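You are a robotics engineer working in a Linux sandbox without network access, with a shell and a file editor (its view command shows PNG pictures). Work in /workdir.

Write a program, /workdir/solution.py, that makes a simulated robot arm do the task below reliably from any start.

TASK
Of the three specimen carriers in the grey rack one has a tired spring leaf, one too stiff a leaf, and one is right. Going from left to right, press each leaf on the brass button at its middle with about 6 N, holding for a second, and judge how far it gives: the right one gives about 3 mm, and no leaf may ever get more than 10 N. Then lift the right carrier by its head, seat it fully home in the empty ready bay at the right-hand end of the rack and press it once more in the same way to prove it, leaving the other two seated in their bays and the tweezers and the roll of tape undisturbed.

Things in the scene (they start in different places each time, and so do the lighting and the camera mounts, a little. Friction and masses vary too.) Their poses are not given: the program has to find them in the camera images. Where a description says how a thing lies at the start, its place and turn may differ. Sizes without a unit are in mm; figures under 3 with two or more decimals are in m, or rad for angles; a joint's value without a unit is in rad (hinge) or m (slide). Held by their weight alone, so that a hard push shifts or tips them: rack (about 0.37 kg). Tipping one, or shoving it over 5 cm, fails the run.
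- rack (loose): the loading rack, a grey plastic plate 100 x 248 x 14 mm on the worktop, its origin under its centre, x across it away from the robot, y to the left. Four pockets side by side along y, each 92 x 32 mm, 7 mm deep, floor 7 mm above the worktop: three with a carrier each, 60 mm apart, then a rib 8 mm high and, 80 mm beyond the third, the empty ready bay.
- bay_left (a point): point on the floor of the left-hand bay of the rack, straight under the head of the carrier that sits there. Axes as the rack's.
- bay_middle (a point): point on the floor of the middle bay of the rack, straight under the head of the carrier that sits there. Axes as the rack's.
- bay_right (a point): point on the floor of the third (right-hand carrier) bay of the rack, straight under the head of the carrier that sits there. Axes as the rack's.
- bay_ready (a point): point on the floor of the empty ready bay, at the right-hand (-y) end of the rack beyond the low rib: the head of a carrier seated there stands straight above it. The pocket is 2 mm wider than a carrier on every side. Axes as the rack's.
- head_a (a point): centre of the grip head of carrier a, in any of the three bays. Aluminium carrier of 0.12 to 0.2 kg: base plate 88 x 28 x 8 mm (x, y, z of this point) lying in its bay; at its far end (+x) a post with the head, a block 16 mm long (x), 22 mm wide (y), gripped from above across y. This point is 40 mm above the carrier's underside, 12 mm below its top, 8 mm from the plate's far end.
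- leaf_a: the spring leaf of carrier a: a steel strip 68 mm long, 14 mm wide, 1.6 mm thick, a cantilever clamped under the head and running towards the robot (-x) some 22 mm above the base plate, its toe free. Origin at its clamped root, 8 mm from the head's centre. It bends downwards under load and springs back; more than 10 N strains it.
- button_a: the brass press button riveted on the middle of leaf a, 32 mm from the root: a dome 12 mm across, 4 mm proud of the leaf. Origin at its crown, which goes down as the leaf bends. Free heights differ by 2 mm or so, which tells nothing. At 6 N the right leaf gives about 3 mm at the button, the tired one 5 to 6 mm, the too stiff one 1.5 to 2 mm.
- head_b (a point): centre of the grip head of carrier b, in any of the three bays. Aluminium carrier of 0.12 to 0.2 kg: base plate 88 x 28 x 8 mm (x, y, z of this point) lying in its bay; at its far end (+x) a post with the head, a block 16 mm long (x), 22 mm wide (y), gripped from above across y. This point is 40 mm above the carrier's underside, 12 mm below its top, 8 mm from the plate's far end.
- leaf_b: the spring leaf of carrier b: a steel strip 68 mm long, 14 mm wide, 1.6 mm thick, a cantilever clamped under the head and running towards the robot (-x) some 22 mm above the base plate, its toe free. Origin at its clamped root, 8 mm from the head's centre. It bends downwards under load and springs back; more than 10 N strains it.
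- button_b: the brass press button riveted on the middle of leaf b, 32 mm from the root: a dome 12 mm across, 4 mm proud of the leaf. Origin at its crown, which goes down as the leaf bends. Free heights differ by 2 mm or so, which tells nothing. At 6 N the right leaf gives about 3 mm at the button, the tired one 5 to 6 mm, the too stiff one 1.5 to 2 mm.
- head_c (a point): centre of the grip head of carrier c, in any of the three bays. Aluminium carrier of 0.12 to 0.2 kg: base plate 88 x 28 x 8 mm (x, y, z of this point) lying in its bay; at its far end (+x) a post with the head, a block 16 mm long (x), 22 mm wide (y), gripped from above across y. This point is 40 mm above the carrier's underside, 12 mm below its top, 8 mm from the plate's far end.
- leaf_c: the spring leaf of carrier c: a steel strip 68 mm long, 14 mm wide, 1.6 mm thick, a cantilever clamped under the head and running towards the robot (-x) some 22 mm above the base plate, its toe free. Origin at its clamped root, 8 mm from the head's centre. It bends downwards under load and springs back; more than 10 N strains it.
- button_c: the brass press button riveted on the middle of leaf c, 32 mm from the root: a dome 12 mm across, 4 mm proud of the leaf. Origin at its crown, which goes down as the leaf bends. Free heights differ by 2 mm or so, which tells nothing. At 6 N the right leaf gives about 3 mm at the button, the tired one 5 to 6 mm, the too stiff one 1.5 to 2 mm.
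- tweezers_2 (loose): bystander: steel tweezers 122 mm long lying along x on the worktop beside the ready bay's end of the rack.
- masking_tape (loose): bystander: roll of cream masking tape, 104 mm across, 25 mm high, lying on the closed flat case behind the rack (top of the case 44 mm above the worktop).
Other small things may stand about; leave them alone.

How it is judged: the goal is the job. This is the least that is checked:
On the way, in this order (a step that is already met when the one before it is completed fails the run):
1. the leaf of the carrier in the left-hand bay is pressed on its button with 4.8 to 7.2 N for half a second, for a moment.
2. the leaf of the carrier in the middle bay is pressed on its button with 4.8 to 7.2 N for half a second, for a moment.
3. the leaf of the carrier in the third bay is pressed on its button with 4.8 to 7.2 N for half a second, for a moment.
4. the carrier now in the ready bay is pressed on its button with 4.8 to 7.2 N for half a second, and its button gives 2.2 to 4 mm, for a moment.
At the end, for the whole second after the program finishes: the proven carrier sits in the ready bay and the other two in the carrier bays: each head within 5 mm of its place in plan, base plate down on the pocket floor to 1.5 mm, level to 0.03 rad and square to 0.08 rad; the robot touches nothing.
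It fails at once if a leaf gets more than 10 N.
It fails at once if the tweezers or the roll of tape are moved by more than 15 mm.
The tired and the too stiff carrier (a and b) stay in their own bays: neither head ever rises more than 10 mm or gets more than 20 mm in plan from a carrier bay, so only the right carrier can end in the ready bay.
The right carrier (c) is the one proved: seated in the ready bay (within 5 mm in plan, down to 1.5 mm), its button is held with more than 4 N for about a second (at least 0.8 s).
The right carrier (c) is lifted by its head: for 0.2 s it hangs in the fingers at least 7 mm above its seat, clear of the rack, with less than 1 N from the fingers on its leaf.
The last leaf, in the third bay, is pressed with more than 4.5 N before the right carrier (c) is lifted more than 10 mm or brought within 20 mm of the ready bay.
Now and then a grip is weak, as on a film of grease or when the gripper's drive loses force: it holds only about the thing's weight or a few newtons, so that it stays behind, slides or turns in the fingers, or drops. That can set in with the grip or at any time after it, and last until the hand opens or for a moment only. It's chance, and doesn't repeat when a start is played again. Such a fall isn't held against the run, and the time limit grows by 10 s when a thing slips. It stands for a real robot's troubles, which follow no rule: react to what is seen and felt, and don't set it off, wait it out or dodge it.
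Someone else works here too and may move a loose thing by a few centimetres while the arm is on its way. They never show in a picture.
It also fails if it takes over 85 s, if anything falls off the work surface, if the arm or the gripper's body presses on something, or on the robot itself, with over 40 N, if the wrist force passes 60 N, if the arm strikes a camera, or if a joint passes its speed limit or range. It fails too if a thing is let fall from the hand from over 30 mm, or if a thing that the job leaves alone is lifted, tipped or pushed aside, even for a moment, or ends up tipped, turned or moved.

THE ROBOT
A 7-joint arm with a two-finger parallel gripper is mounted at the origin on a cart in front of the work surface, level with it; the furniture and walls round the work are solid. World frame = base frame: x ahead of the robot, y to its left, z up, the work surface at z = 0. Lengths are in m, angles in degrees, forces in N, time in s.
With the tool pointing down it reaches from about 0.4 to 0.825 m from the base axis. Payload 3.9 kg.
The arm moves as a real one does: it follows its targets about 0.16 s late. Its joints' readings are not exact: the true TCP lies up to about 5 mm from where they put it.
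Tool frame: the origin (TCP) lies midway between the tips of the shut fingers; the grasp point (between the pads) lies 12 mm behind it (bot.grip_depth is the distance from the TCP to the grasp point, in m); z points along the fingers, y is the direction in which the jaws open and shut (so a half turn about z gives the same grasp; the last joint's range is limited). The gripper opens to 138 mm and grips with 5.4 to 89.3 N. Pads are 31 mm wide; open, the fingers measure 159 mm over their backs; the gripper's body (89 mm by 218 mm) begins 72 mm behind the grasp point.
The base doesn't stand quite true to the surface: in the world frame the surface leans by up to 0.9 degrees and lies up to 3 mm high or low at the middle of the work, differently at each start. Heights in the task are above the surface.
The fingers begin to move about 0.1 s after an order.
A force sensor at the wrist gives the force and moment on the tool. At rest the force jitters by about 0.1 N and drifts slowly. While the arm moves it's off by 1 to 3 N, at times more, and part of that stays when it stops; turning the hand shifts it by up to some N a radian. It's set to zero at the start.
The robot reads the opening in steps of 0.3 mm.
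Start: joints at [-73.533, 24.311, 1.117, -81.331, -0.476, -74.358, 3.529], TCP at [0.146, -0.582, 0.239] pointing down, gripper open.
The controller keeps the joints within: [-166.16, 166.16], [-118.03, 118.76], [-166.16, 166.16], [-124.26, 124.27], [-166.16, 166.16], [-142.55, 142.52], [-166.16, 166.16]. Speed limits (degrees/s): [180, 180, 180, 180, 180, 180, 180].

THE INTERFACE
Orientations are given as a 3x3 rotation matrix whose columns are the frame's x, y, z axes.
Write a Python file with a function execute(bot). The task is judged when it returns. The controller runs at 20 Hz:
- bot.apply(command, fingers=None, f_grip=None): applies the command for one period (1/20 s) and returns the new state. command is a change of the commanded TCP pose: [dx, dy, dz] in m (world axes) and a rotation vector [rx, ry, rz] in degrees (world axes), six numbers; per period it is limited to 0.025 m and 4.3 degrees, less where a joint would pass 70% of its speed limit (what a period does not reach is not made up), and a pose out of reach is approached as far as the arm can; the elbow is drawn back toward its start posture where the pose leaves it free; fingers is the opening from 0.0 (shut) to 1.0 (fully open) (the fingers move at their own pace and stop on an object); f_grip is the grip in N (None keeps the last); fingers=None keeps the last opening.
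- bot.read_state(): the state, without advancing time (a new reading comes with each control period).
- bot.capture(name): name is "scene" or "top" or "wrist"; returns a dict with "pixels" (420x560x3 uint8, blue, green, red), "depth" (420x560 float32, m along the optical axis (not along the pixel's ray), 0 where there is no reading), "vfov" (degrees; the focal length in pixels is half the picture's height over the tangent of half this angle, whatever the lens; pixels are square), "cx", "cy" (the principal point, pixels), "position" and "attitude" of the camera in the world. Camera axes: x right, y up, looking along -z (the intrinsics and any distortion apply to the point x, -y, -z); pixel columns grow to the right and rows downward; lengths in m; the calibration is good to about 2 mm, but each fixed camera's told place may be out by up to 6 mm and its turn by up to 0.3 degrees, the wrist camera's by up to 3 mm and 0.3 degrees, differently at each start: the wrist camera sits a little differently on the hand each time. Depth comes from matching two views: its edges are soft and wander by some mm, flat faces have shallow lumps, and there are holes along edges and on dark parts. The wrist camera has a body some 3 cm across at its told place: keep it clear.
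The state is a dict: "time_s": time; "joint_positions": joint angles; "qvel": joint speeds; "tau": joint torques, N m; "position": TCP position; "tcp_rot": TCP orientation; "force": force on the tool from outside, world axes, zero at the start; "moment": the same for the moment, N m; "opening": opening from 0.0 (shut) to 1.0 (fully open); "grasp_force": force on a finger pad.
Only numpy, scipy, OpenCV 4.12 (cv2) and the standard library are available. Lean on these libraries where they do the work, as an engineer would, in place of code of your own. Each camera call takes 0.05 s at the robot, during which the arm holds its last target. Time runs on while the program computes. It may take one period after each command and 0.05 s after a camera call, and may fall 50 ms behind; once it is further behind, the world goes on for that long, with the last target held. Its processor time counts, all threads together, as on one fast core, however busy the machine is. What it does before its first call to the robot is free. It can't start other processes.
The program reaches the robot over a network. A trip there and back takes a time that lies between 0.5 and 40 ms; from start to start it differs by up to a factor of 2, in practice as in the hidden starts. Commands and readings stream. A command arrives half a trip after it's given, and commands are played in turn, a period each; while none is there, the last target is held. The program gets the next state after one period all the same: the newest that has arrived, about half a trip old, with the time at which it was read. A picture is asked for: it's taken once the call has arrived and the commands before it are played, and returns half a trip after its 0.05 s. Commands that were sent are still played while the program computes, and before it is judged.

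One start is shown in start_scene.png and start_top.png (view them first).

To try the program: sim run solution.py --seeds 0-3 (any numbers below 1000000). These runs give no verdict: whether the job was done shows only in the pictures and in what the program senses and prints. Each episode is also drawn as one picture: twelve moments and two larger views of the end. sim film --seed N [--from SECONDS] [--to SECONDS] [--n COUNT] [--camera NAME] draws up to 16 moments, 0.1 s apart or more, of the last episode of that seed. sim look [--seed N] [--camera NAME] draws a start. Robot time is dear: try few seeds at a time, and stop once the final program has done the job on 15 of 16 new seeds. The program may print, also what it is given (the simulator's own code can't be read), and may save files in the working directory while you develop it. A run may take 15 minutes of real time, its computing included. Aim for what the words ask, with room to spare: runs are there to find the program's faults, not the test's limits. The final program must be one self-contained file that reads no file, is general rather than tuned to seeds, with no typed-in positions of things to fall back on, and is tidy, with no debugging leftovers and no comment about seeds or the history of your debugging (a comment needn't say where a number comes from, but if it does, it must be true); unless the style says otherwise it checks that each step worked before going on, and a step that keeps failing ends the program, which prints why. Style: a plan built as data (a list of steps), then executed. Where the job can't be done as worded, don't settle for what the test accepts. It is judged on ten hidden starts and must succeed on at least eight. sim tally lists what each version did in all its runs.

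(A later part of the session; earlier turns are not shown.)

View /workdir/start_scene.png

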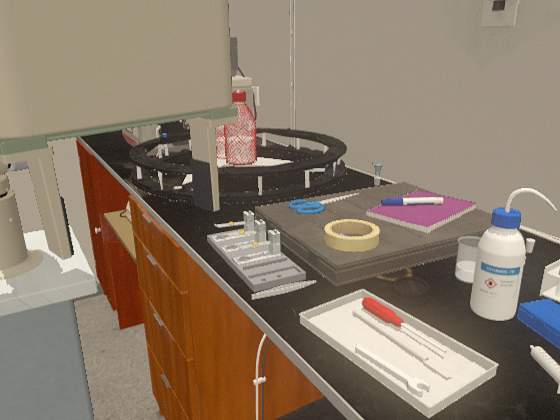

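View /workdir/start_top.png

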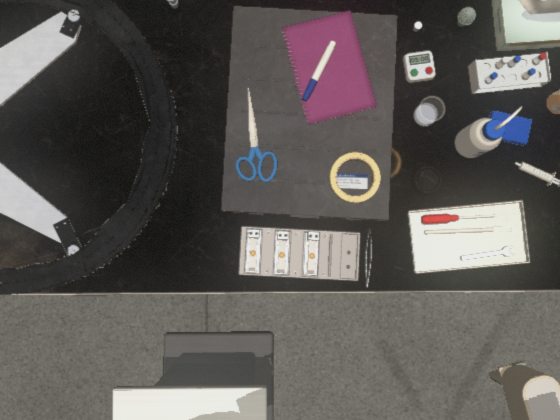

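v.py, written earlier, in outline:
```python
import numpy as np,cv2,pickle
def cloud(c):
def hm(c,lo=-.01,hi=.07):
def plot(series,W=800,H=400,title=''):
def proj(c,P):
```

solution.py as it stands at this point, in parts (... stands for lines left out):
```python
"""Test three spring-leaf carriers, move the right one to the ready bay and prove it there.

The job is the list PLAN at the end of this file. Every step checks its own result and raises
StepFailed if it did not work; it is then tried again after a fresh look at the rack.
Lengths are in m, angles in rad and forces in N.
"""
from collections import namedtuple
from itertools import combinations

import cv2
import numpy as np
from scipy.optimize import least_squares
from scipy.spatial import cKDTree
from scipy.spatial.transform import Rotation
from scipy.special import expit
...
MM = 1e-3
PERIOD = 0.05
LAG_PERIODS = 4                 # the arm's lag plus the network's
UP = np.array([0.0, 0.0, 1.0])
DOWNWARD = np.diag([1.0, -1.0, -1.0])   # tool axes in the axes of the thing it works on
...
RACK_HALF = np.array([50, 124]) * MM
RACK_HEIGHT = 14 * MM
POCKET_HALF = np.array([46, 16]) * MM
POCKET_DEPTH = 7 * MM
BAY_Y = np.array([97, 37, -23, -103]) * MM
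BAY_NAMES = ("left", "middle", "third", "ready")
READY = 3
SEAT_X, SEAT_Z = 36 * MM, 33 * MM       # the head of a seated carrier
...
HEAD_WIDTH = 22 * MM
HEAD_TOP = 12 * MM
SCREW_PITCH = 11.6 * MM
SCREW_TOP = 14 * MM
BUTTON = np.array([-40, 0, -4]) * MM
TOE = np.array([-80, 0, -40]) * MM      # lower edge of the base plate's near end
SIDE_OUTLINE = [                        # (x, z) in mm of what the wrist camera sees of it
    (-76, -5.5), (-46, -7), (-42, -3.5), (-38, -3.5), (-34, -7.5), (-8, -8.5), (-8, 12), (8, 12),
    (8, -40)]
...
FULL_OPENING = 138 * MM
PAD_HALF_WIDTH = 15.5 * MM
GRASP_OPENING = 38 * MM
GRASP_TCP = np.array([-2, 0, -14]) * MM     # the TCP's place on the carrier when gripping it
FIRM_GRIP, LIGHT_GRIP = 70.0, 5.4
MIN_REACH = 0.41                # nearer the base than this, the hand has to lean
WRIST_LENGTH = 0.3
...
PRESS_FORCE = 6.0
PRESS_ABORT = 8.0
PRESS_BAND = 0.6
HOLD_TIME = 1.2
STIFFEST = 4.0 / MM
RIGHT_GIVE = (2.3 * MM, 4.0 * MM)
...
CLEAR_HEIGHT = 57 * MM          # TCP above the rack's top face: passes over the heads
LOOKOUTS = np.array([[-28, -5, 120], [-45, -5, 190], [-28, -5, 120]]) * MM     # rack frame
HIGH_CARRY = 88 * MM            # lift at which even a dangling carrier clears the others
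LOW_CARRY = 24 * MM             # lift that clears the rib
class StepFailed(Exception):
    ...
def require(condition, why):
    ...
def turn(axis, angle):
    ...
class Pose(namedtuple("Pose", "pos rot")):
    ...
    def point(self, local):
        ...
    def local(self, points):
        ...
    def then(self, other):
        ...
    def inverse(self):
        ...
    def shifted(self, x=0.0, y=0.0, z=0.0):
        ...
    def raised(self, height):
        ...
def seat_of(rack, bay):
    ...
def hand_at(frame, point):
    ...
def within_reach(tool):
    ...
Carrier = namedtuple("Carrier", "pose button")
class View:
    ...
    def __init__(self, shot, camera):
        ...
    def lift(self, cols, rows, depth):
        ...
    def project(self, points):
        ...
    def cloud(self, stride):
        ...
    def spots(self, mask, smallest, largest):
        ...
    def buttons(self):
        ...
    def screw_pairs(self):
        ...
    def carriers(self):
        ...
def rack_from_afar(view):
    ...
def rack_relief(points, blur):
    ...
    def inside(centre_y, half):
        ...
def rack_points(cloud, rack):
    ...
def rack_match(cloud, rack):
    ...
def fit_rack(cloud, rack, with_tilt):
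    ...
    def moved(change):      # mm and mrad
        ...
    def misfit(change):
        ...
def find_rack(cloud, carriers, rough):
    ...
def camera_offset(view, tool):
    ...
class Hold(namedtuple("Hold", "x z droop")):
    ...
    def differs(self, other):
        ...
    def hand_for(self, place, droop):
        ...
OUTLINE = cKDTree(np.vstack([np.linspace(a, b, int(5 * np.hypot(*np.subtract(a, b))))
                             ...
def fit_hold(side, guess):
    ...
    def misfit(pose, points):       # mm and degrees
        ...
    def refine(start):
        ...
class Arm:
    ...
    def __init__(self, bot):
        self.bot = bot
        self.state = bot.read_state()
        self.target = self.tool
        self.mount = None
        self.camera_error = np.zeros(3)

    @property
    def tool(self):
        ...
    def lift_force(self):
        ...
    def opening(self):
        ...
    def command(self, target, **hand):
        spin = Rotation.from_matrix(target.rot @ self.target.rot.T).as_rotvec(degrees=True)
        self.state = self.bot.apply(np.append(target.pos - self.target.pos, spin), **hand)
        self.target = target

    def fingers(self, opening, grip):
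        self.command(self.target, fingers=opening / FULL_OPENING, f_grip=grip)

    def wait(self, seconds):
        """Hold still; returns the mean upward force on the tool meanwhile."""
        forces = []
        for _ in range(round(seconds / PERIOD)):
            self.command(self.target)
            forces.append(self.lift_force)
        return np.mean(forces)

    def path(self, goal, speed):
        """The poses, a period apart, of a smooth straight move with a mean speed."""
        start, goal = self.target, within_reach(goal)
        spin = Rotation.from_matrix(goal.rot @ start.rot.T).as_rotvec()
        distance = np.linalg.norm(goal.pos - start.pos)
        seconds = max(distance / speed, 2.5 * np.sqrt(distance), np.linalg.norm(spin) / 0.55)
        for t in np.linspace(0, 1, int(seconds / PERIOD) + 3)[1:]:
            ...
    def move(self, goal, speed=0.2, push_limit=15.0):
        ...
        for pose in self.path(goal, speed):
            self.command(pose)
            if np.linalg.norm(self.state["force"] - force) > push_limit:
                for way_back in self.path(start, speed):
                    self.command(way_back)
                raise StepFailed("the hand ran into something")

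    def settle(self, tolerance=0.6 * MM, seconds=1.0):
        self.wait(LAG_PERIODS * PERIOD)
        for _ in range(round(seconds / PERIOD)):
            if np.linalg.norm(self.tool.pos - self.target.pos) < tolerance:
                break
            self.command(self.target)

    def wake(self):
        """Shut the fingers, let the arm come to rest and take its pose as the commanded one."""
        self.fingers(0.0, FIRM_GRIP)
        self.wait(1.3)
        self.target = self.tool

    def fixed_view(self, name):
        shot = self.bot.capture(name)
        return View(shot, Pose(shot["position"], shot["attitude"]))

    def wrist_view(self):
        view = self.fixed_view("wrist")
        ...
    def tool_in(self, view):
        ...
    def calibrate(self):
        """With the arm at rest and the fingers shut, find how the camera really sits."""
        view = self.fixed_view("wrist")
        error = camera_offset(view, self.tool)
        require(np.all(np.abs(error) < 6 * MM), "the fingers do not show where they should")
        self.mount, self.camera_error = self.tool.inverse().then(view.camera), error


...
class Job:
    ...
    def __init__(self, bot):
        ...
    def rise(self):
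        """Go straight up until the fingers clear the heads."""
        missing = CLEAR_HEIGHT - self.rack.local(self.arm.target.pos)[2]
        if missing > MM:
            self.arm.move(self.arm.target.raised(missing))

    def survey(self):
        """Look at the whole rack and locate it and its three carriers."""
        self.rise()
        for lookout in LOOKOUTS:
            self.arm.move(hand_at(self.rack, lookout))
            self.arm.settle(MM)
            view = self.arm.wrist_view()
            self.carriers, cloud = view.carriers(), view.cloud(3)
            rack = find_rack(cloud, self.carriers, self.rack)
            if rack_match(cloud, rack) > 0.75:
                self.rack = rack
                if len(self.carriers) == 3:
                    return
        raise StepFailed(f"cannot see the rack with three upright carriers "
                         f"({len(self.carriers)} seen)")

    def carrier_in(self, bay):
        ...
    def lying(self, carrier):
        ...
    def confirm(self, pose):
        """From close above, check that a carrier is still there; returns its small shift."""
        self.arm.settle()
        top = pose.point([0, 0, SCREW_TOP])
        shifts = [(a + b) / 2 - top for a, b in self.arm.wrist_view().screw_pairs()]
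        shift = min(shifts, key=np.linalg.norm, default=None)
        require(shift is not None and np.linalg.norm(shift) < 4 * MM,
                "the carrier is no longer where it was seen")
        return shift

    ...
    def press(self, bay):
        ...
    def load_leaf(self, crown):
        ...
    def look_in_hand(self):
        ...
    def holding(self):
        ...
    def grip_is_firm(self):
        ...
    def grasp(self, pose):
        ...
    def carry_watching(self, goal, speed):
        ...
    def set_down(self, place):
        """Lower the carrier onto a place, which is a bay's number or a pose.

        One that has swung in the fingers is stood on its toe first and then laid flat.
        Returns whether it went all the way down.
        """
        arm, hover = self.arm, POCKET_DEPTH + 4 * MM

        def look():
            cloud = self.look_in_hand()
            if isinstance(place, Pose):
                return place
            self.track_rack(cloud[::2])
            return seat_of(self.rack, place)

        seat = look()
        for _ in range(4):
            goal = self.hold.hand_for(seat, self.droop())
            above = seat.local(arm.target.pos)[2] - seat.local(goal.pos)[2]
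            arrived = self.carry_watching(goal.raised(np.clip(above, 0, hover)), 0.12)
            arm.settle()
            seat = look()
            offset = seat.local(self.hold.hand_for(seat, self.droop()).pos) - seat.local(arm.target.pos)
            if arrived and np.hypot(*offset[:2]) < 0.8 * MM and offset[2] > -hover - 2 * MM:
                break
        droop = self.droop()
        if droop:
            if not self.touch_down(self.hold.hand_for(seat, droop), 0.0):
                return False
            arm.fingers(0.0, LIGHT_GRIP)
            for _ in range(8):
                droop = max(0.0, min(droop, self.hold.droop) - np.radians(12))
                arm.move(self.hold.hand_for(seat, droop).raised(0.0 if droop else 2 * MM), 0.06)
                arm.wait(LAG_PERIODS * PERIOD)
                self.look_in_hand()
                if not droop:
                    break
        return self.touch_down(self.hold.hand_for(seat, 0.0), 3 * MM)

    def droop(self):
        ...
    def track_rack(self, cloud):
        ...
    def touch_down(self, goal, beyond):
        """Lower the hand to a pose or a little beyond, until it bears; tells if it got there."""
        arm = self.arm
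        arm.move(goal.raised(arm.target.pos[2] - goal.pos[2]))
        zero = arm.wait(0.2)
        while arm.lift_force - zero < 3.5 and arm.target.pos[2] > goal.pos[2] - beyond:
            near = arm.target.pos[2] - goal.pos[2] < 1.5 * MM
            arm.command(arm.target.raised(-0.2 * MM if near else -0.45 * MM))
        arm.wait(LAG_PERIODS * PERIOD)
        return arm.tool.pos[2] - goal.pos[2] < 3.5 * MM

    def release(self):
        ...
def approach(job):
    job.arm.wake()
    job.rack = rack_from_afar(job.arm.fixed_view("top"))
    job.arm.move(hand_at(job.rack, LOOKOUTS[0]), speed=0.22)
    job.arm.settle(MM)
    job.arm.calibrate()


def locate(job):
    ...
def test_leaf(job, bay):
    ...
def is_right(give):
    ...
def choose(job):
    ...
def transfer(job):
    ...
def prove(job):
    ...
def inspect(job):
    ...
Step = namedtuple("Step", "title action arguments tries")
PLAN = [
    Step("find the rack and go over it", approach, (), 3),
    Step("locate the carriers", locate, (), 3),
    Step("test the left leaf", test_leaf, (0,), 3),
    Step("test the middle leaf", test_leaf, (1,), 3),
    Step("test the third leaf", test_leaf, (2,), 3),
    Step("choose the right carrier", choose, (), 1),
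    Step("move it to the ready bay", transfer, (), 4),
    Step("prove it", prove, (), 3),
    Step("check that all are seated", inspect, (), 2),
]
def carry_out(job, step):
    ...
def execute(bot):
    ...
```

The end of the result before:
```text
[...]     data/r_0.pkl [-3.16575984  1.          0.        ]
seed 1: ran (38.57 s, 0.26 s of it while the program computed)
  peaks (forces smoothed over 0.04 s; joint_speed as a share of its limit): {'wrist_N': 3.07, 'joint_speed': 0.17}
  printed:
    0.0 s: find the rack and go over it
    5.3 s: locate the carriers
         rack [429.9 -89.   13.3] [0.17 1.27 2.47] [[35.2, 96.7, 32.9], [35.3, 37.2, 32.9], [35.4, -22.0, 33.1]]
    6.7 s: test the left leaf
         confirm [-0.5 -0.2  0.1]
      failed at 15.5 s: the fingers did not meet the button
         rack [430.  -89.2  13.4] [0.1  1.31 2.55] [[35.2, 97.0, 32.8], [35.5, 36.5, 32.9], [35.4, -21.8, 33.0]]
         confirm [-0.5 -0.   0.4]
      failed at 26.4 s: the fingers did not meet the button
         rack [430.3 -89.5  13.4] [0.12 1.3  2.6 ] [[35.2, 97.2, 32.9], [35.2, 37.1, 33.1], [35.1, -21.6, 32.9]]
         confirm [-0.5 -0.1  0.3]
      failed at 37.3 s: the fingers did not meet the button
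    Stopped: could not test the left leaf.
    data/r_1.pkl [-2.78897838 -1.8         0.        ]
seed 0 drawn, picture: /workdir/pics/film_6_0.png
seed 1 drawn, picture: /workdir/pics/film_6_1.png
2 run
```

```bash
cd /workdir; cat > pl.py <<'E'
from v import *
import sys
L,I,e,r=pickle.load(open(f'data/r_{sys.argv[1]}.pkl','rb'))
a,b=(float(sys.argv[2]),float(sys.argv[3])) if len(sys.argv)>2 else (0,99)
L=[l for l in L if a<=l['time_s']<=b]
g=lambda k:np.array([l[k] for l in L])
t,p,F,M,cp=g('time_s'),g('position'),g('force'),g('moment'),g('cp')
cv2.imwrite('pics/a.png',np.vstack([plot([(t,F[:,i]) for i in range(3)],1600,350,title='F'),plot([(t,(p-cp)[:,i].clip(-.004,.004)*1e3) for i in range(3)],1600,300,title='err'),plot([(t,p[:,2].clip(0,.14)*1e3),(t,cp[:,2].clip(0,.14)*1e3),(t,g('grasp_force')),(t,g('opening')*138)],1600,400,title='z cz grip open')]))
E
python3 pl.py 1 0 16
```

View /workdir/pics/a.png

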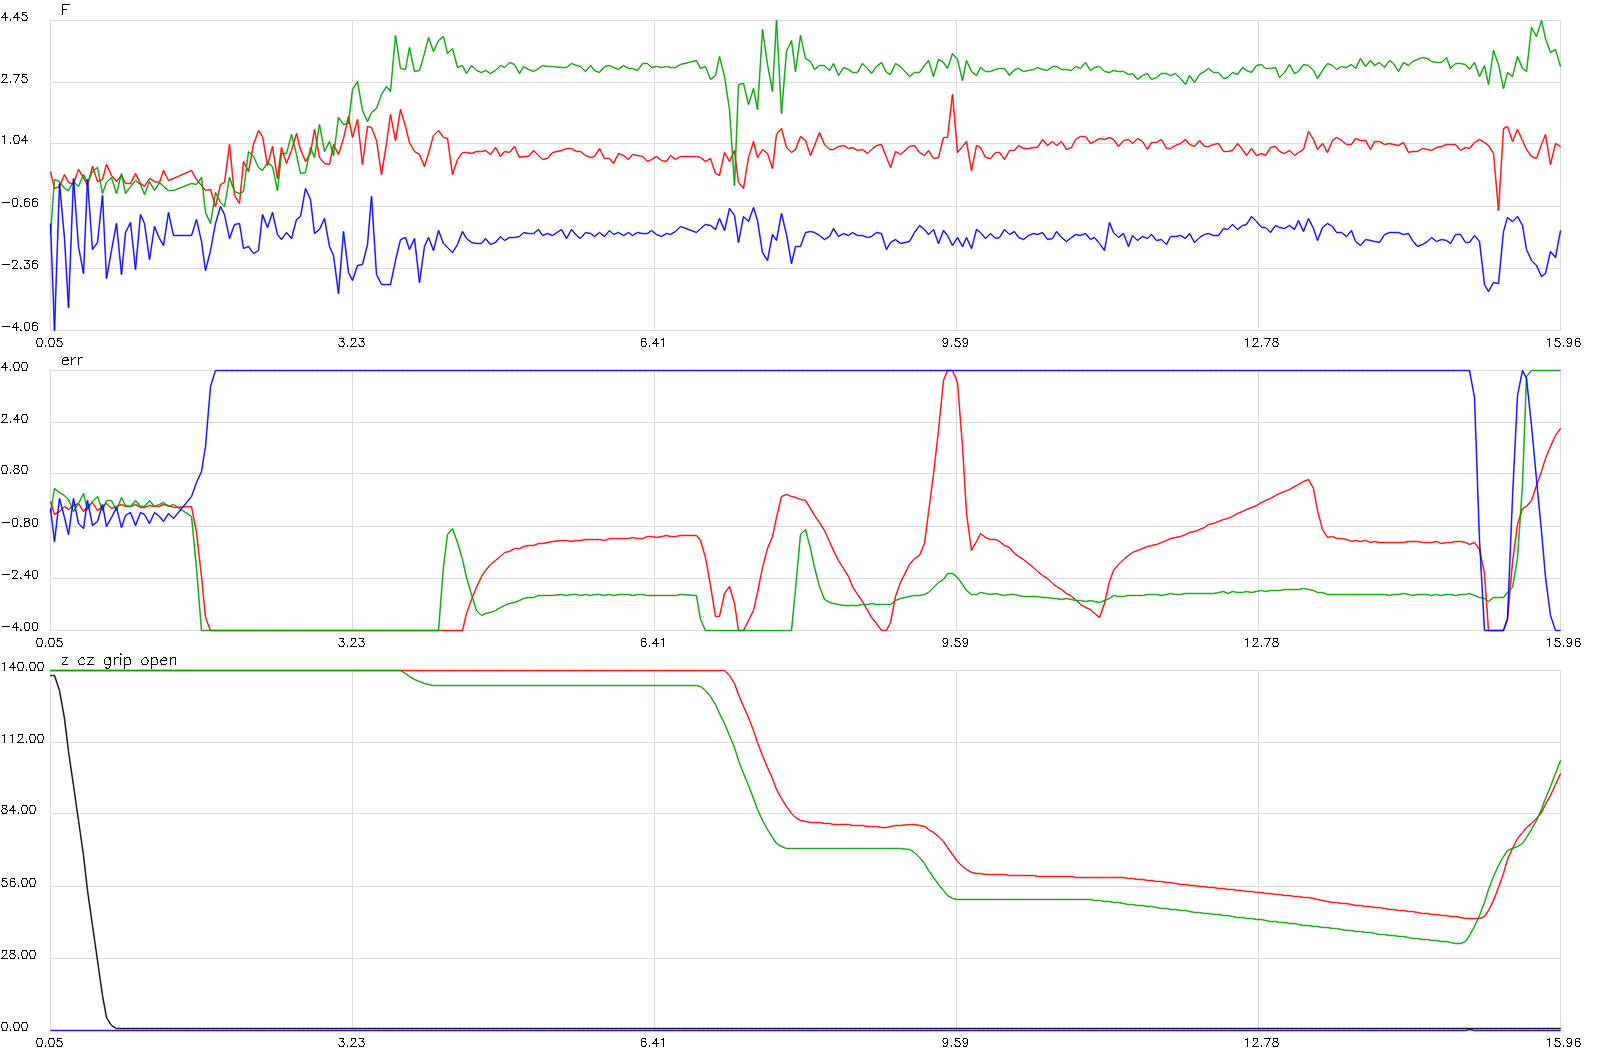

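```bash
cd /workdir; python3 - <<'E'
s=open('solution.py').read()
def rep(a,b):
    global s
    assert s.count(a)==1,a
    s=s.replace(a,b)
rep('''        self.target = self.tool
        self.mount = None
''','''        self.target = self.tool
        self.recent = deque(maxlen=2 * LAG_PERIODS)     # the last targets
        self.offsets = []       # of the tool from its target, while it hardly moves
        self.mount = None
''')
rep("from collections import namedtuple","from collections import deque, namedtuple")
rep('''        self.target = target

''','''        self.target = target
        self.recent.append(target)
        if self.offsets is not None and np.linalg.norm(target.pos - self.recent[0].pos) < 2 * MM:
            due = self.recent[-min(LAG_PERIODS, len(self.recent))]
            twist = Rotation.from_matrix(due.rot.T @ self.tool.rot).as_rotvec()
            self.offsets.append(np.append(self.tool.pos - due.pos, twist))

    def retrim(self):
        """Correct the commanded pose, which cannot be read, by the tool's usual offset from it.

        Joint friction holds the arm a few mm off its target at times, hence the median.
        """
        if self.offsets:
            usual = np.median(self.offsets, axis=0)
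            self.offsets = list(np.subtract(self.offsets, usual))
            self.target = Pose(self.target.pos + usual[:3],
                               self.target.rot @ Rotation.from_rotvec(usual[3:]).as_matrix())
            self.recent.clear()

''')
rep("self.offsets = []       # of the tool from its target, while it hardly moves","self.offsets = None     # of the tool from its target, while it hardly moves")
rep("        if self.offsets is not None and np.linalg.norm(target.pos - self.recent[0].pos) < 2 * MM:\n            due = self.recent[-min(LAG_PERIODS, len(self.recent))]",
"        if (self.offsets is not None and len(self.recent) == self.recent.maxlen\n                and np.linalg.norm(target.pos - self.recent[0].pos) < 2 * MM):\n            due = self.recent[-LAG_PERIODS]")
a=s.index("    def wake(self)");b=s.index("    def fixed_view")
s=s[:a]+s[b:]
rep('''        """With the arm at rest and the fingers shut, find how the camera really sits."""
''','''        """After a first move, with the fingers shut: trim the arm and see how the camera sits."""
        self.wait(0.7)
        self.offsets = []
        self.wait(0.5)
        self.retrim()
''')
rep("    job.arm.wake()\n","    job.arm.fingers(0.0, FIRM_GRIP)\n")
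rep("    job.arm.settle(MM)\n    job.arm.calibrate()","    job.arm.calibrate()")
rep('''        """Go straight up until the fingers clear the heads."""
''','''        """Go straight up until the fingers clear the heads."""
        self.arm.retrim()
''')
rep("def settle(self, tolerance=0.6 * MM, seconds=1.0):","def settle(self, tolerance=0.8 * MM, seconds=0.4):")
rep("self.arm.settle(MM)","self.arm.settle()")
rep("POCKET_DEPTH + 4 * MM","POCKET_DEPTH + 9 * MM")
rep("-0.2 * MM if near else -0.45 * MM","-0.2 * MM if near else -0.4 * MM")
open('solution.py','w').write(s)
E
python3 mk.py; sim run dev.py --seeds 0-1; python3 pl.py 3
```

View /workdir/pics/a.png

```text
seed 0: ran (50.93 s, 0.76 s of it while the program computed)
  peaks (forces smoothed over 0.04 s; joint_speed as a share of its limit): {'wrist_N': 5.37, 'joint_speed': 0.15}
  printed:
    0.0 s: find the rack and go over it
    3.8 s: locate the carriers
         rack [ 428.8 -202.3   15.1] [ 0.88  0.55 -3.78] [[37.0, 99.0, 32.8], [36.0, 37.6, 33.1], [36.2, -23.4, 33.1]]
    4.3 s: test the left leaf
         confirm [-0.5 -0.6 -0.3]
      held 6.2 N (peak 6.5 N), give 2.1 mm
    11.5 s: test the middle leaf
         confirm [-0.1 -0.5 -0. ]
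      held 6.0 N (peak 6.1 N), give 5.9 mm
    19.2 s: test the third leaf
         confirm [ 0.4 -0.4  0.2]
      held 6.2 N (peak 6.4 N), give 3.2 mm
    26.2 s: choose the right carrier
      third is right, middle tired, left too stiff
    26.2 s: move it to the ready bay
         confirm [-0.4  0.3  0.3]
         28.87 hold 2.0 14.1 -0.9  z 34.0 grip 70
         29.12 hold 2.0 14.1 -0.6  z 33.9 grip 70
         29.37 hold 2.0 14.2 -0.7  z 41.9 grip 70
         30.27 hold 1.9 14.2 -0.5  z 56.5 grip 70
         track [-2.4  0.2  0.1] 0.71
         30.52 hold 2.0 14.1 -0.8  z 54.9 grip 70
         31.27 hold 2.0 14.2 -0.4  z 48.1 grip 70
         track [0.2 0.1 0.1] 0.71
         rack [ 426.7 -202.    15.3] [ 0.87  0.56 -4.52] [[36.0, 98.3, 32.7], [34.9, -102.6, 33.3], [33.2, 39.3, 33.1]]
      failed at 38.7 s: cannot see the rack with three upright carriers (3 seen)
         rack [ 426.7 -202.    15.3] [ 0.87  0.56 -4.52] [[36.0, 98.5, 32.7], [34.8, -102.5, 33.2], [33.2, 39.6, 33.0]]
      failed at 42.2 s: cannot see the rack with three upright carriers (3 seen)
         rack [ 426.7 -202.    15.3] [ 0.87  0.56 -4.52] [[36.0, 98.4, 32.5], [34.9, -102.3, 33.3], [33.2, 39.1, 33.3]]
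      failed at 45.6 s: cannot see the rack with three upright carriers (3 seen)
         rack [ 426.7 -202.    15.3] [ 0.87  0.56 -4.52] [[36.0, 98.4, 32.8], [34.9, -102.4, 33.2], [33.2, 39.4, 32.9]]
      failed at 49.0 s: cannot see the rack with three upright carriers (3 seen)
    Stopped: could not move it to the ready bay.
    data/r_2.pkl [-3.17997184  1.          0.        ]
seed 1: ran (63.23 s, 0.73 s of it while the program computed)
  peaks (forces smoothed over 0.04 s; joint_speed as a share of its limit): {'wrist_N': 6.56, 'joint_speed': 0.17}
  printed:
    0.0 s: find the rack and go over it
    4.0 s: locate the carriers
         rack [429.9 -89.2  13.2] [0.2  1.21 2.3 ] [[35.0, 97.4, 32.9], [35.5, 36.7, 32.8], [35.6, -21.8, 33.1]]
    4.6 s: test the left leaf
         confirm [-0.5 -0.2  0.2]
      held 5.9 N (peak 6.2 N), give 5.8 mm
    12.6 s: test the middle leaf
         confirm [-0.  -0.4  0.5]
      held 6.3 N (peak 6.6 N), give 3.2 mm
    19.5 s: test the third leaf
         confirm [ 0.4 -0.3  0.6]
      held 6.4 N (peak 6.6 N), give 2.0 mm
    26.3 s: choose the right carrier
      middle is right, left tired, third too stiff
    26.3 s: move it to the ready bay
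         confirm [-1.   0.3  0.5]
         29.37 hold 1.9 14.1 -0.7  z 32.1 grip 70
         29.62 hold 2.0 14.1 -0.5  z 32.1 grip 70
         29.88 hold 1.9 14.0 -0.7  z 43.8 grip 70
         30.12 hold 1.8 14.0 -0.9  z 71.8 grip 70
         30.38 hold 1.9 14.0 -0.9  z 98.4 grip 70
         31.57 hold 1.8 14.0 -0.8  z 122.0 grip 70
         track [-2.7  0.7 -0.3] 0.75
         31.82 hold 1.7 14.1 -0.9  z 118.2 grip 70
         32.08 hold 1.9 14.0 -0.8  z 100.7 grip 70
         32.33 hold 1.9 14.1 -0.8  z 72.0 grip 70
         32.78 hold 1.9 14.1 -0.8  z 47.4 grip 70
         track [-0.1 -0.5  0.3] 0.73
         rack [426.4 -88.5  13.1] [-0.12  1.24  3.42] [[36.5, 96.4, 33.4], [35.7, -103.9, 33.0], [34.1, -22.4, 33.4]]
      failed at 40.4 s: cannot see the rack with three upright carriers (3 seen)
         rack [425.7 -88.6  13.2] [-0.12  1.17  3.37] [[37.2, 96.4, 33.6], [36.5, -103.5, 33.0], [34.9, -22.5, 33.2]]
      failed at 43.9 s: cannot see the rack with three upright carriers (3 seen)
         rack [426.6 -89.2  13.3] [-0.16  1.33  3.21] [[35.9, 97.7, 33.3], [35.9, -103.0, 32.8], [33.8, -21.6, 32.9]]
    47.3 s: prove it
         confirm [0.7 0.2 0.2]
      held 6.4 N (peak 6.6 N), give 3.2 mm
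    54.8 s: check that all are seated
         rack [425.9 -88.8  13.1] [-0.08  1.23  3.23] [[36.7, 97.1, 33.4], [35.7, -103.3, 33.1], [34.5, -21.6, 32.9]]
      failed at 58.4 s: cannot see the rack with three upright carriers (3 seen)
         rack [426.5 -89.1  13.2] [-0.13  1.28  3.31] [[36.4, 96.5, 33.6], [34.9, -102.9, 33.1], [34.0, -21.2, 33.0]]
         rack [426.7 -89.4  13.3] [-0.14  1.31  3.19] [[35.9, 96.9, 33.5], [35.0, -102.2, 32.8], [33.8, -22.1, 33.3]]
    Done: the right carrier is seated in the ready bay and proved.
    data/r_3.pkl [-2.85412214 -1.9         0.        ]
seed 0 drawn, picture: /workdir/pics/film_8_0.png
seed 1 drawn, picture: /workdir/pics/film_8_1.png
2 run
```

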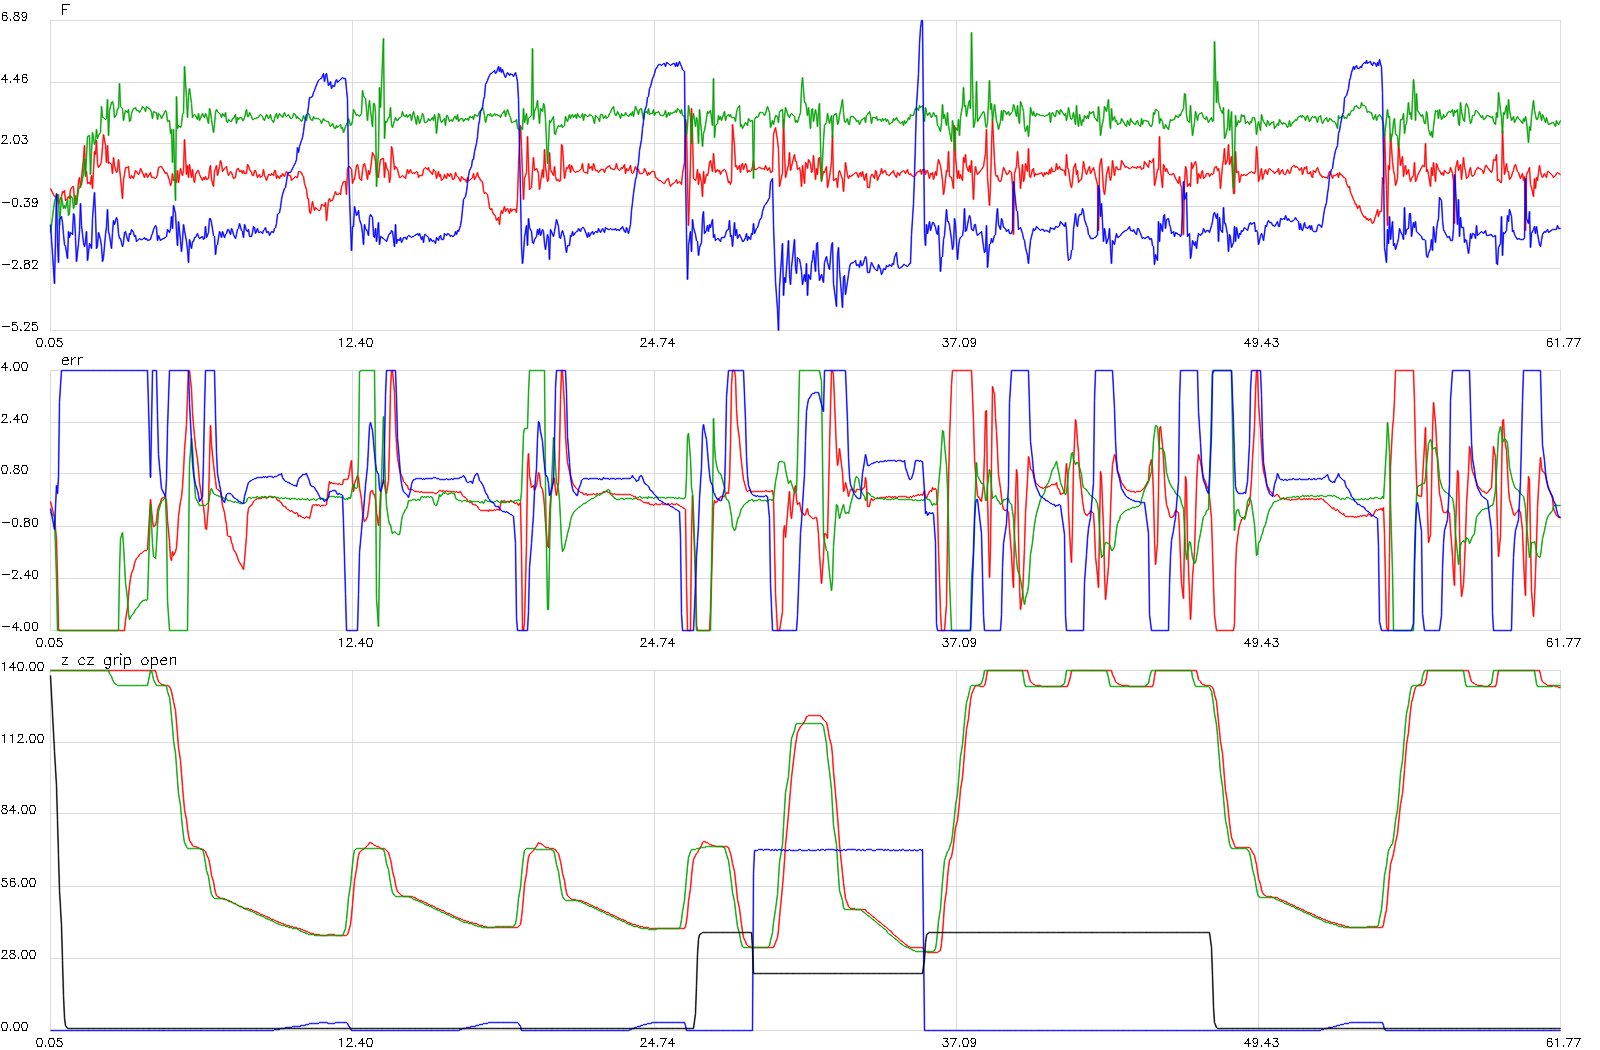

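```bash
cd /workdir; python3 -c "
from v import *
np.set_printoptions(precision=2,suppress=True,linewidth=200)
for n,a,b in((2,28.0,29.8),(3,28.9,30.1),(3,35.0,36.8)):
  L,I,e,r=pickle.load(open(f'data/r_{n}.pkl','rb'))
  L=[l for l in L if a<=l['time_s']<=b];l0=L[0]
  for l in L: print(round(l['time_s'],2),(l['cp']-l0['cp'])*1e3,(l['position']-l0['cp'])*1e3,l['force'],(l['joint_positions']-l0['joint_positions']),round(l['opening']*138,1))
  print()
"
```

View /workdir/pics/film_8_1.png

```text
28.02 [0. 0. 0.] [ 0.19 -0.26  1.38] [-4.07 -1.81 -1.82] [0. 0. 0. 0. 0. 0. 0.] 38.1
28.07 [0. 0. 0.] [ 0.15 -0.26  0.76] [-3.99 -2.06 -1.59] [-0.01  0.05  0.01 -0.04  0.01  0.09 -0.  ] 38.1
28.12 [0. 0. 0.] [ 0.19 -0.23  0.47] [-4.17 -1.93 -1.45] [-0.01  0.07  0.02 -0.06  0.01  0.14 -0.  ] 38.1
28.17 [0. 0. 0.] [ 0.19 -0.22  0.31] [-3.92 -1.79 -1.41] [-0.02  0.08  0.02 -0.07  0.02  0.17 -0.  ] 38.1
28.22 [0. 0. 0.] [ 0.2  -0.19  0.23] [-4.2  -1.82 -1.48] [-0.02  0.08  0.03 -0.08  0.02  0.19 -0.  ] 38.1
28.27 [0. 0. 0.] [ 0.19 -0.17  0.19] [-4.12 -1.86 -1.7 ] [-0.03  0.08  0.04 -0.08  0.02  0.19 -0.  ] 32.0
28.32 [0. 0. 0.] [ 0.19 -0.24  0.18] [-4.23 -4.43 -0.86] [-0.03  0.08  0.04 -0.09  0.    0.2  -0.01] 21.8
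28.37 [0. 0. 0.] [ 0.21 -0.2   0.17] [-4.13 -1.92 -1.26] [-0.04  0.08  0.04 -0.09  0.01  0.21 -0.  ] 21.8
28.42 [0. 0. 0.] [ 0.22 -0.18  0.16] [-4.   -1.63 -0.93] [-0.04  0.08  0.04 -0.09  0.02  0.21 -0.  ] 21.8
28.47 [0. 0. 0.] [ 0.22 -0.19  0.15] [-3.74 -1.66 -0.91] [-0.04  0.08  0.04 -0.09  0.02  0.21 -0.  ] 21.8
28.52 [0. 0. 0.] [ 0.22 -0.19  0.15] [-3.81 -1.74 -0.78] [-0.04  0.08  0.04 -0.09  0.02  0.21 -0.  ] 21.8
28.57 [0. 0. 0.] [ 0.21 -0.16  0.14] [-3.82 -1.91 -0.69] [-0.04  0.08  0.05 -0.1   0.02  0.21  0.  ] 21.8
28.62 [0. 0. 0.] [ 0.22 -0.18  0.13] [-4.17 -2.12 -0.33] [-0.06  0.08  0.07 -0.1   0.01  0.21 -0.  ] 21.8
28.67 [0. 0. 0.] [ 0.22 -0.17  0.13] [-4.09 -2.19 -0.24] [-0.07  0.08  0.08 -0.1   0.01  0.21  0.  ] 21.8
28.72 [0. 0. 0.] [ 0.23 -0.15  0.14] [-4.15 -2.21  0.19] [-0.07  0.07  0.08 -0.1   0.01  0.21  0.  ] 21.8
28.77 [0. 0. 0.] [ 0.19 -0.17  0.13] [-4.23 -2.32  0.23] [-0.08  0.07  0.09 -0.1   0.01  0.21  0.  ] 21.8
28.82 [0. 0. 0.] [ 0.22 -0.17  0.14] [-4.17 -2.36  0.29] [-0.08  0.07  0.09 -0.1   0.    0.21  0.  ] 21.8
28.87 [0. 0. 0.] [ 0.22 -0.18  0.14] [-4.13 -2.18  0.64] [-0.09  0.07  0.1  -0.1   0.    0.21  0.  ] 21.8
28.97 [0.   0.   0.76] [ 0.24 -0.18  0.14] [-4.11 -2.41  0.8 ] [-0.09  0.07  0.11 -0.1   0.    0.21  0.  ] 21.8
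29.02 [0.  0.  2.8] [ 0.22 -0.15  0.11] [-4.15 -2.37  1.04] [-0.09  0.07  0.11 -0.1   0.    0.21  0.01] 21.8
29.07 [0.   0.   5.76] [ 0.22 -0.18  0.15] [-4.34 -2.66  0.89] [-0.09  0.07  0.11 -0.1  -0.    0.21  0.02] 21.8
29.12 [0.   0.   9.26] [ 0.06 -0.01  0.13] [-2.62 -2.7  -0.23] [-0.09  0.08  0.11 -0.09  0.    0.16 -0.03] 21.8
29.22 [ 0.    0.   12.95] [-2.75  1.76  0.85] [-2.96 -2.23 -4.14] [-0.08 -0.01  0.13 -0.11  0.03 -0.4  -0.22] 21.8
29.27 [ 0.    0.   16.46] [-3.8   2.12  2.38] [-2.83 -2.73 -4.05] [-0.09 -0.18  0.12 -0.11  0.02 -0.68 -0.08] 21.8
29.32 [ 0.    0.   19.41] [-4.72  2.46  4.83] [-3.77 -2.82 -3.63] [-0.09 -0.43  0.12 -0.07 -0.02 -1.06  0.12] 21.8
29.37 [ 0.    0.   21.45] [-5.8   2.97  8.11] [-4.65 -2.   -3.72] [-0.09 -0.73  0.12  0.02 -0.05 -1.62  0.15] 21.8
29.47 [ 0.    0.   22.22] [-4.46  2.25 15.29] [-4.24 -1.61 -2.74] [-0.09 -1.32  0.11  0.41 -0.15 -2.4   0.21] 21.8
29.52 [-0.06 -0.9  22.22] [-2.41  1.31 17.62] [-4.68 -1.06 -3.04] [-0.09 -1.5   0.11  0.55 -0.18 -2.39  0.22] 21.8
29.57 [-0.22 -3.42 22.22] [-0.61  0.45 19.34] [-3.67 -2.12 -2.71] [-0.09 -1.62  0.12  0.69 -0.2  -2.37  0.23] 21.8
29.62 [-0.47 -7.36 22.22] [-0.27  0.27 20.46] [-4.39 -1.18 -3.3 ] [-0.1  -1.69  0.12  0.78 -0.21 -2.52  0.23] 21.8
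29.67 [ -0.79 -12.45  22.22] [-0.35 -0.53 20.93] [-3.94 -0.64 -4.19] [-0.2  -1.68  0.13  0.89 -0.2  -2.66  0.08] 21.8
29.72 [ -1.17 -18.49  22.22] [-0.38 -3.14 21.79] [-4.09 -0.91 -4.49] [-0.47 -1.68  0.13  1.06 -0.2  -2.79 -0.22] 21.8
29.77 [ -1.6  -25.22  22.22] [-0.39 -7.3  23.26] [-4.31 -0.69 -3.19] [-0.88 -1.68  0.12  1.34 -0.25 -2.97 -0.64] 21.8

28.92 [0. 0. 0.] [ 0.27 -0.02  0.12] [ 1.02  3.1  -1.27] [0. 0. 0. 0. 0. 0. 0.] 21.8
28.97 [0. 0. 0.] [ 0.27 -0.01  0.13] [ 1.07  3.07 -1.23] [ 0. -0. -0. -0. -0.  0.  0.] 21.8
29.02 [0. 0. 0.] [0.25 0.   0.12] [ 1.1   3.12 -1.1 ] [ 0. -0.  0. -0. -0.  0. -0.] 21.8
29.07 [0. 0. 0.] [0.27 0.01 0.11] [ 1.11  3.28 -0.96] [ 0.  0. -0. -0. -0.  0. -0.] 21.8
29.12 [0. 0. 0.] [ 0.28 -0.02  0.12] [ 1.08  3.28 -0.83] [ 0. -0. -0. -0.  0.  0.  0.] 21.8
29.17 [0. 0. 0.] [ 0.26 -0.03  0.12] [ 1.09  3.25 -0.6 ] [ 0. -0. -0. -0. -0.  0.  0.] 21.8
29.22 [0. 0. 0.] [ 0.28 -0.    0.12] [ 1.07  3.21 -0.5 ] [ 0. -0.  0. -0. -0.  0.  0.] 21.8
29.27 [0. 0. 0.] [ 0.25 -0.    0.12] [ 1.05  3.13 -0.38] [ 0. -0. -0. -0. -0.  0.  0.] 21.8
29.32 [0. 0. 0.] [ 0.28 -0.02  0.14] [ 1.2   3.23 -0.33] [ 0.   -0.   -0.   -0.   -0.    0.01  0.  ] 21.8
29.37 [0. 0. 0.] [ 0.25 -0.04  0.11] [ 1.01  3.51 -0.22] [-0.   -0.   -0.   -0.   -0.    0.01  0.  ] 21.8
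29.47 [0.  0.  0.7] [0.27 0.   0.12] [ 1.1   3.27 -0.06] [ 0.   -0.    0.   -0.   -0.    0.01  0.  ] 21.8
29.52 [0.   0.   2.69] [0.28 0.01 0.12] [0.91 2.69 0.53] [-0.01 -0.    0.02 -0.   -0.01  0.    0.  ] 21.8
29.57 [0.   0.   5.83] [ 0.29 -0.01  0.13] [0.94 2.96 0.68] [-0.02 -0.01  0.02 -0.   -0.01  0.   -0.  ] 21.8
29.62 [0.   0.   9.95] [0.12 0.06 0.12] [ 2.42  2.82 -1.12] [-0.02  0.    0.03  0.01 -0.01 -0.04 -0.01] 21.8
29.73 [ 0.    0.   14.92] [-2.87  0.58  2.04] [ 2.67  3.14 -3.35] [-0.02 -0.23  0.03 -0.    0.   -0.67 -0.04] 21.8
29.77 [ 0.    0.   20.57] [-4.34  0.88  3.88] [ 2.18  3.11 -4.46] [-0.01 -0.45  0.03  0.    0.   -1.05  0.03] 21.8
29.82 [ 0.    0.   26.75] [-6.07  1.11  6.93] [ 1.81  2.86 -5.25] [-0.01 -0.78  0.03  0.08 -0.03 -1.68  0.12] 21.8
29.88 [ 0.    0.   33.31] [-6.56  1.19 11.81] [ 0.37  3.3  -3.57] [-0.01 -1.23  0.03  0.33 -0.13 -2.49  0.2 ] 21.8
29.98 [ 0.    0.   40.11] [-3.45  1.18 23.78] [ 0.93  3.4  -1.87] [ 0.07 -2.31 -0.01  1.   -0.34 -3.82  0.34] 21.8
30.02 [ 0.    0.   46.97] [-1.01  1.15 28.59] [ 2.97  2.65 -3.88] [ 0.15 -2.73 -0.06  1.28 -0.42 -4.15  0.41] 21.8
30.07 [ 0.    0.   53.77] [-0.79  1.16 33.85] [ 1.79  3.07 -3.18] [ 0.21 -3.18 -0.12  1.58 -0.49 -4.9   0.48] 21.8

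35.03 [0. 0. 0.] [0.1  0.03 0.99] [ 0.88  2.83 -2.74] [0. 0. 0. 0. 0. 0. 0.] 21.8
35.08 [ 0.   0.  -0.2] [0.07 0.03 0.62] [ 1.04  2.94 -2.77] [-0.01  0.03  0.02 -0.02 -0.01  0.05  0.01] 21.8
35.13 [ 0.   0.  -0.4] [0.07 0.02 0.31] [ 0.88  3.08 -2.73] [-0.02  0.06  0.03 -0.03 -0.01  0.09  0.01] 21.8
35.18 [ 0.   0.  -0.6] [0.08 0.03 0.03] [ 0.85  2.97 -2.65] [-0.03  0.08  0.04 -0.05 -0.02  0.13  0.02] 21.8
35.23 [ 0.   0.  -0.8] [ 0.1   0.02 -0.16] [ 0.87  3.18 -2.66] [-0.04  0.09  0.06 -0.06 -0.03  0.15  0.02] 21.8
35.28 [ 0.  0. -1.] [ 0.09  0.01 -0.35] [ 0.79  3.15 -1.51] [-0.05  0.11  0.07 -0.06 -0.03  0.17  0.03] 21.8
35.33 [ 0.   0.  -1.2] [ 0.15 -0.03 -0.34] [ 0.76  3.16 -0.32] [-0.06  0.11  0.08 -0.06 -0.04  0.18  0.03] 21.8
35.38 [ 0.   0.  -1.4] [ 0.12 -0.   -0.37] [0.77 3.32 0.8 ] [-0.07  0.11  0.09 -0.06 -0.05  0.17  0.04] 21.8
35.43 [ 0.   0.  -1.6] [ 0.15  0.01 -0.38] [0.79 3.41 2.18] [-0.08  0.12  0.1  -0.05 -0.06  0.16  0.05] 21.8
35.48 [ 0.   0.  -1.6] [ 0.14 -0.02 -0.38] [0.93 3.46 3.55] [-0.09  0.12  0.11 -0.05 -0.07  0.15  0.06] 21.8
35.53 [ 0.   0.  -1.6] [ 0.16 -0.02 -0.39] [0.97 3.33 4.81] [-0.09  0.12  0.12 -0.04 -0.08  0.14  0.06] 21.8
35.58 [ 0.   0.  -1.6] [ 0.15 -0.03 -0.4 ] [0.95 3.53 5.98] [-0.1   0.12  0.13 -0.04 -0.08  0.14  0.07] 21.8
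35.63 [ 0.   0.  -1.6] [ 0.16 -0.01 -0.4 ] [1.04 3.46 6.55] [-0.11  0.12  0.15 -0.04 -0.09  0.14  0.08] 21.8
35.68 [ 0.   0.  -1.6] [ 0.16  0.02 -0.4 ] [0.83 3.49 6.89] [-0.11  0.12  0.16 -0.05 -0.1   0.14  0.09] 21.8
35.73 [ 0.   0.  -1.6] [ 0.14 -0.02 -0.41] [1.03 3.54 6.85] [-0.12  0.12  0.16 -0.05 -0.11  0.13  0.09] 21.8
35.78 [ 0.   0.  -1.6] [ 0.28  0.02 -1.35] [ 1.05  2.93 -1.43] [-0.13  0.18  0.18 -0.13 -0.1   0.35  0.11] 27.6
35.83 [ 0.   0.  -1.6] [ 0.09  0.1  -2.01] [ 0.84  3.45 -1.94] [-0.14  0.22  0.2  -0.18 -0.1   0.43  0.11] 34.2
35.88 [ 0.   0.  -1.6] [ 0.05  0.04 -1.94] [ 0.98  3.27 -1.12] [-0.15  0.21  0.21 -0.18 -0.11  0.43  0.11] 36.7
35.93 [ 0.   0.  -1.6] [ 0.15  0.01 -2.07] [ 1.    3.14 -1.46] [-0.16  0.22  0.22 -0.19 -0.1   0.46  0.11] 37.5
35.98 [ 0.   0.  -1.6] [ 0.27  0.01 -1.97] [ 0.69  3.26 -0.99] [-0.17  0.21  0.23 -0.18 -0.11  0.46  0.13] 37.8
36.03 [ 0.   0.  -1.6] [ 0.3  -0.03 -2.03] [ 0.89  3.13 -1.35] [-0.18  0.22  0.23 -0.19 -0.12  0.47  0.13] 38.1
36.08 [ 0.   0.  -1.6] [ 0.27 -0.1  -2.03] [ 0.82  3.07 -1.19] [-0.18  0.22  0.24 -0.19 -0.14  0.47  0.13] 38.1
36.13 [ 0.   0.  -1.6] [ 0.38 -0.16 -1.99] [ 0.91  3.14 -1.05] [-0.19  0.22  0.25 -0.18 -0.15  0.47  0.13] 38.1
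36.18 [ 0.   0.  -1.6] [ 0.31 -0.11 -2.05] [ 0.66  3.26 -1.04] [-0.2   0.22  0.26 -0.19 -0.15  0.47  0.14] 38.1
36.23 [ 0.08  0.   -0.7 ] [ 0.43 -0.15 -2.  ] [ 0.95  3.12 -1.23] [-0.2   0.22  0.27 -0.18 -0.16  0.48  0.15] 38.1
36.28 [0.08 0.   1.76] [ 0.38 -0.12 -2.04] [ 0.81  3.15 -1.43] [-0.21  0.22  0.28 -0.18 -0.16  0.47  0.16] 38.1
36.33 [0.08 0.   5.44] [-0.13  0.   -1.99] [ 1.21  2.76 -1.51] [-0.21  0.22  0.28 -0.18 -0.18  0.38  0.17] 38.1
36.38 [0.08 0.   9.98] [-1.44  0.44 -1.95] [ 1.43  2.7  -1.16] [-0.21  0.22  0.28 -0.18 -0.2   0.14  0.18] 38.1
36.43 [ 0.08  0.   15.05] [-3.35  1.08 -1.31] [ 1.18  2.54 -2.95] [-0.22  0.14  0.29 -0.2  -0.21 -0.21  0.21] 38.1
36.48 [ 0.08  0.   20.28] [-5.14  1.64  1.23] [ 0.93  2.86 -2.42] [-0.22 -0.14  0.28 -0.19 -0.25 -0.69  0.24] 38.1
36.53 [ 0.08  0.   25.35] [-6.25  2.13  5.38] [ 0.59  3.59 -2.38] [-0.21 -0.53  0.28 -0.07 -0.29 -1.36  0.27] 38.1
36.58 [ 0.08  0.   29.89] [-6.22  2.1  10.75] [ 0.06  3.01 -1.7 ] [-0.22 -0.99  0.28  0.19 -0.34 -2.1   0.31] 38.1
36.63 [ 0.08  0.   33.57] [-4.95  1.7  16.5 ] [ 0.29  3.19 -1.55] [-0.21 -1.48  0.28  0.49 -0.4  -2.71  0.35] 38.1
36.68 [ 0.08  0.   36.03] [-3.14  1.07 22.06] [ 0.99  2.76 -0.53] [-0.21 -1.94  0.28  0.79 -0.45 -3.19  0.39] 38.1
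36.73 [ 0.08  0.   36.92] [-1.13  0.35 26.95] [ 0.94  3.28 -1.  ] [-0.21 -2.34  0.27  1.05 -0.5  -3.52  0.43] 38.1
36.78 [-0.4   0.68 37.39] [ 0.11 -0.05 30.9 ] [ 1.75  2.76 -1.  ] [-0.2  -2.66  0.28  1.28 -0.55 -3.88  0.46] 38.1
```

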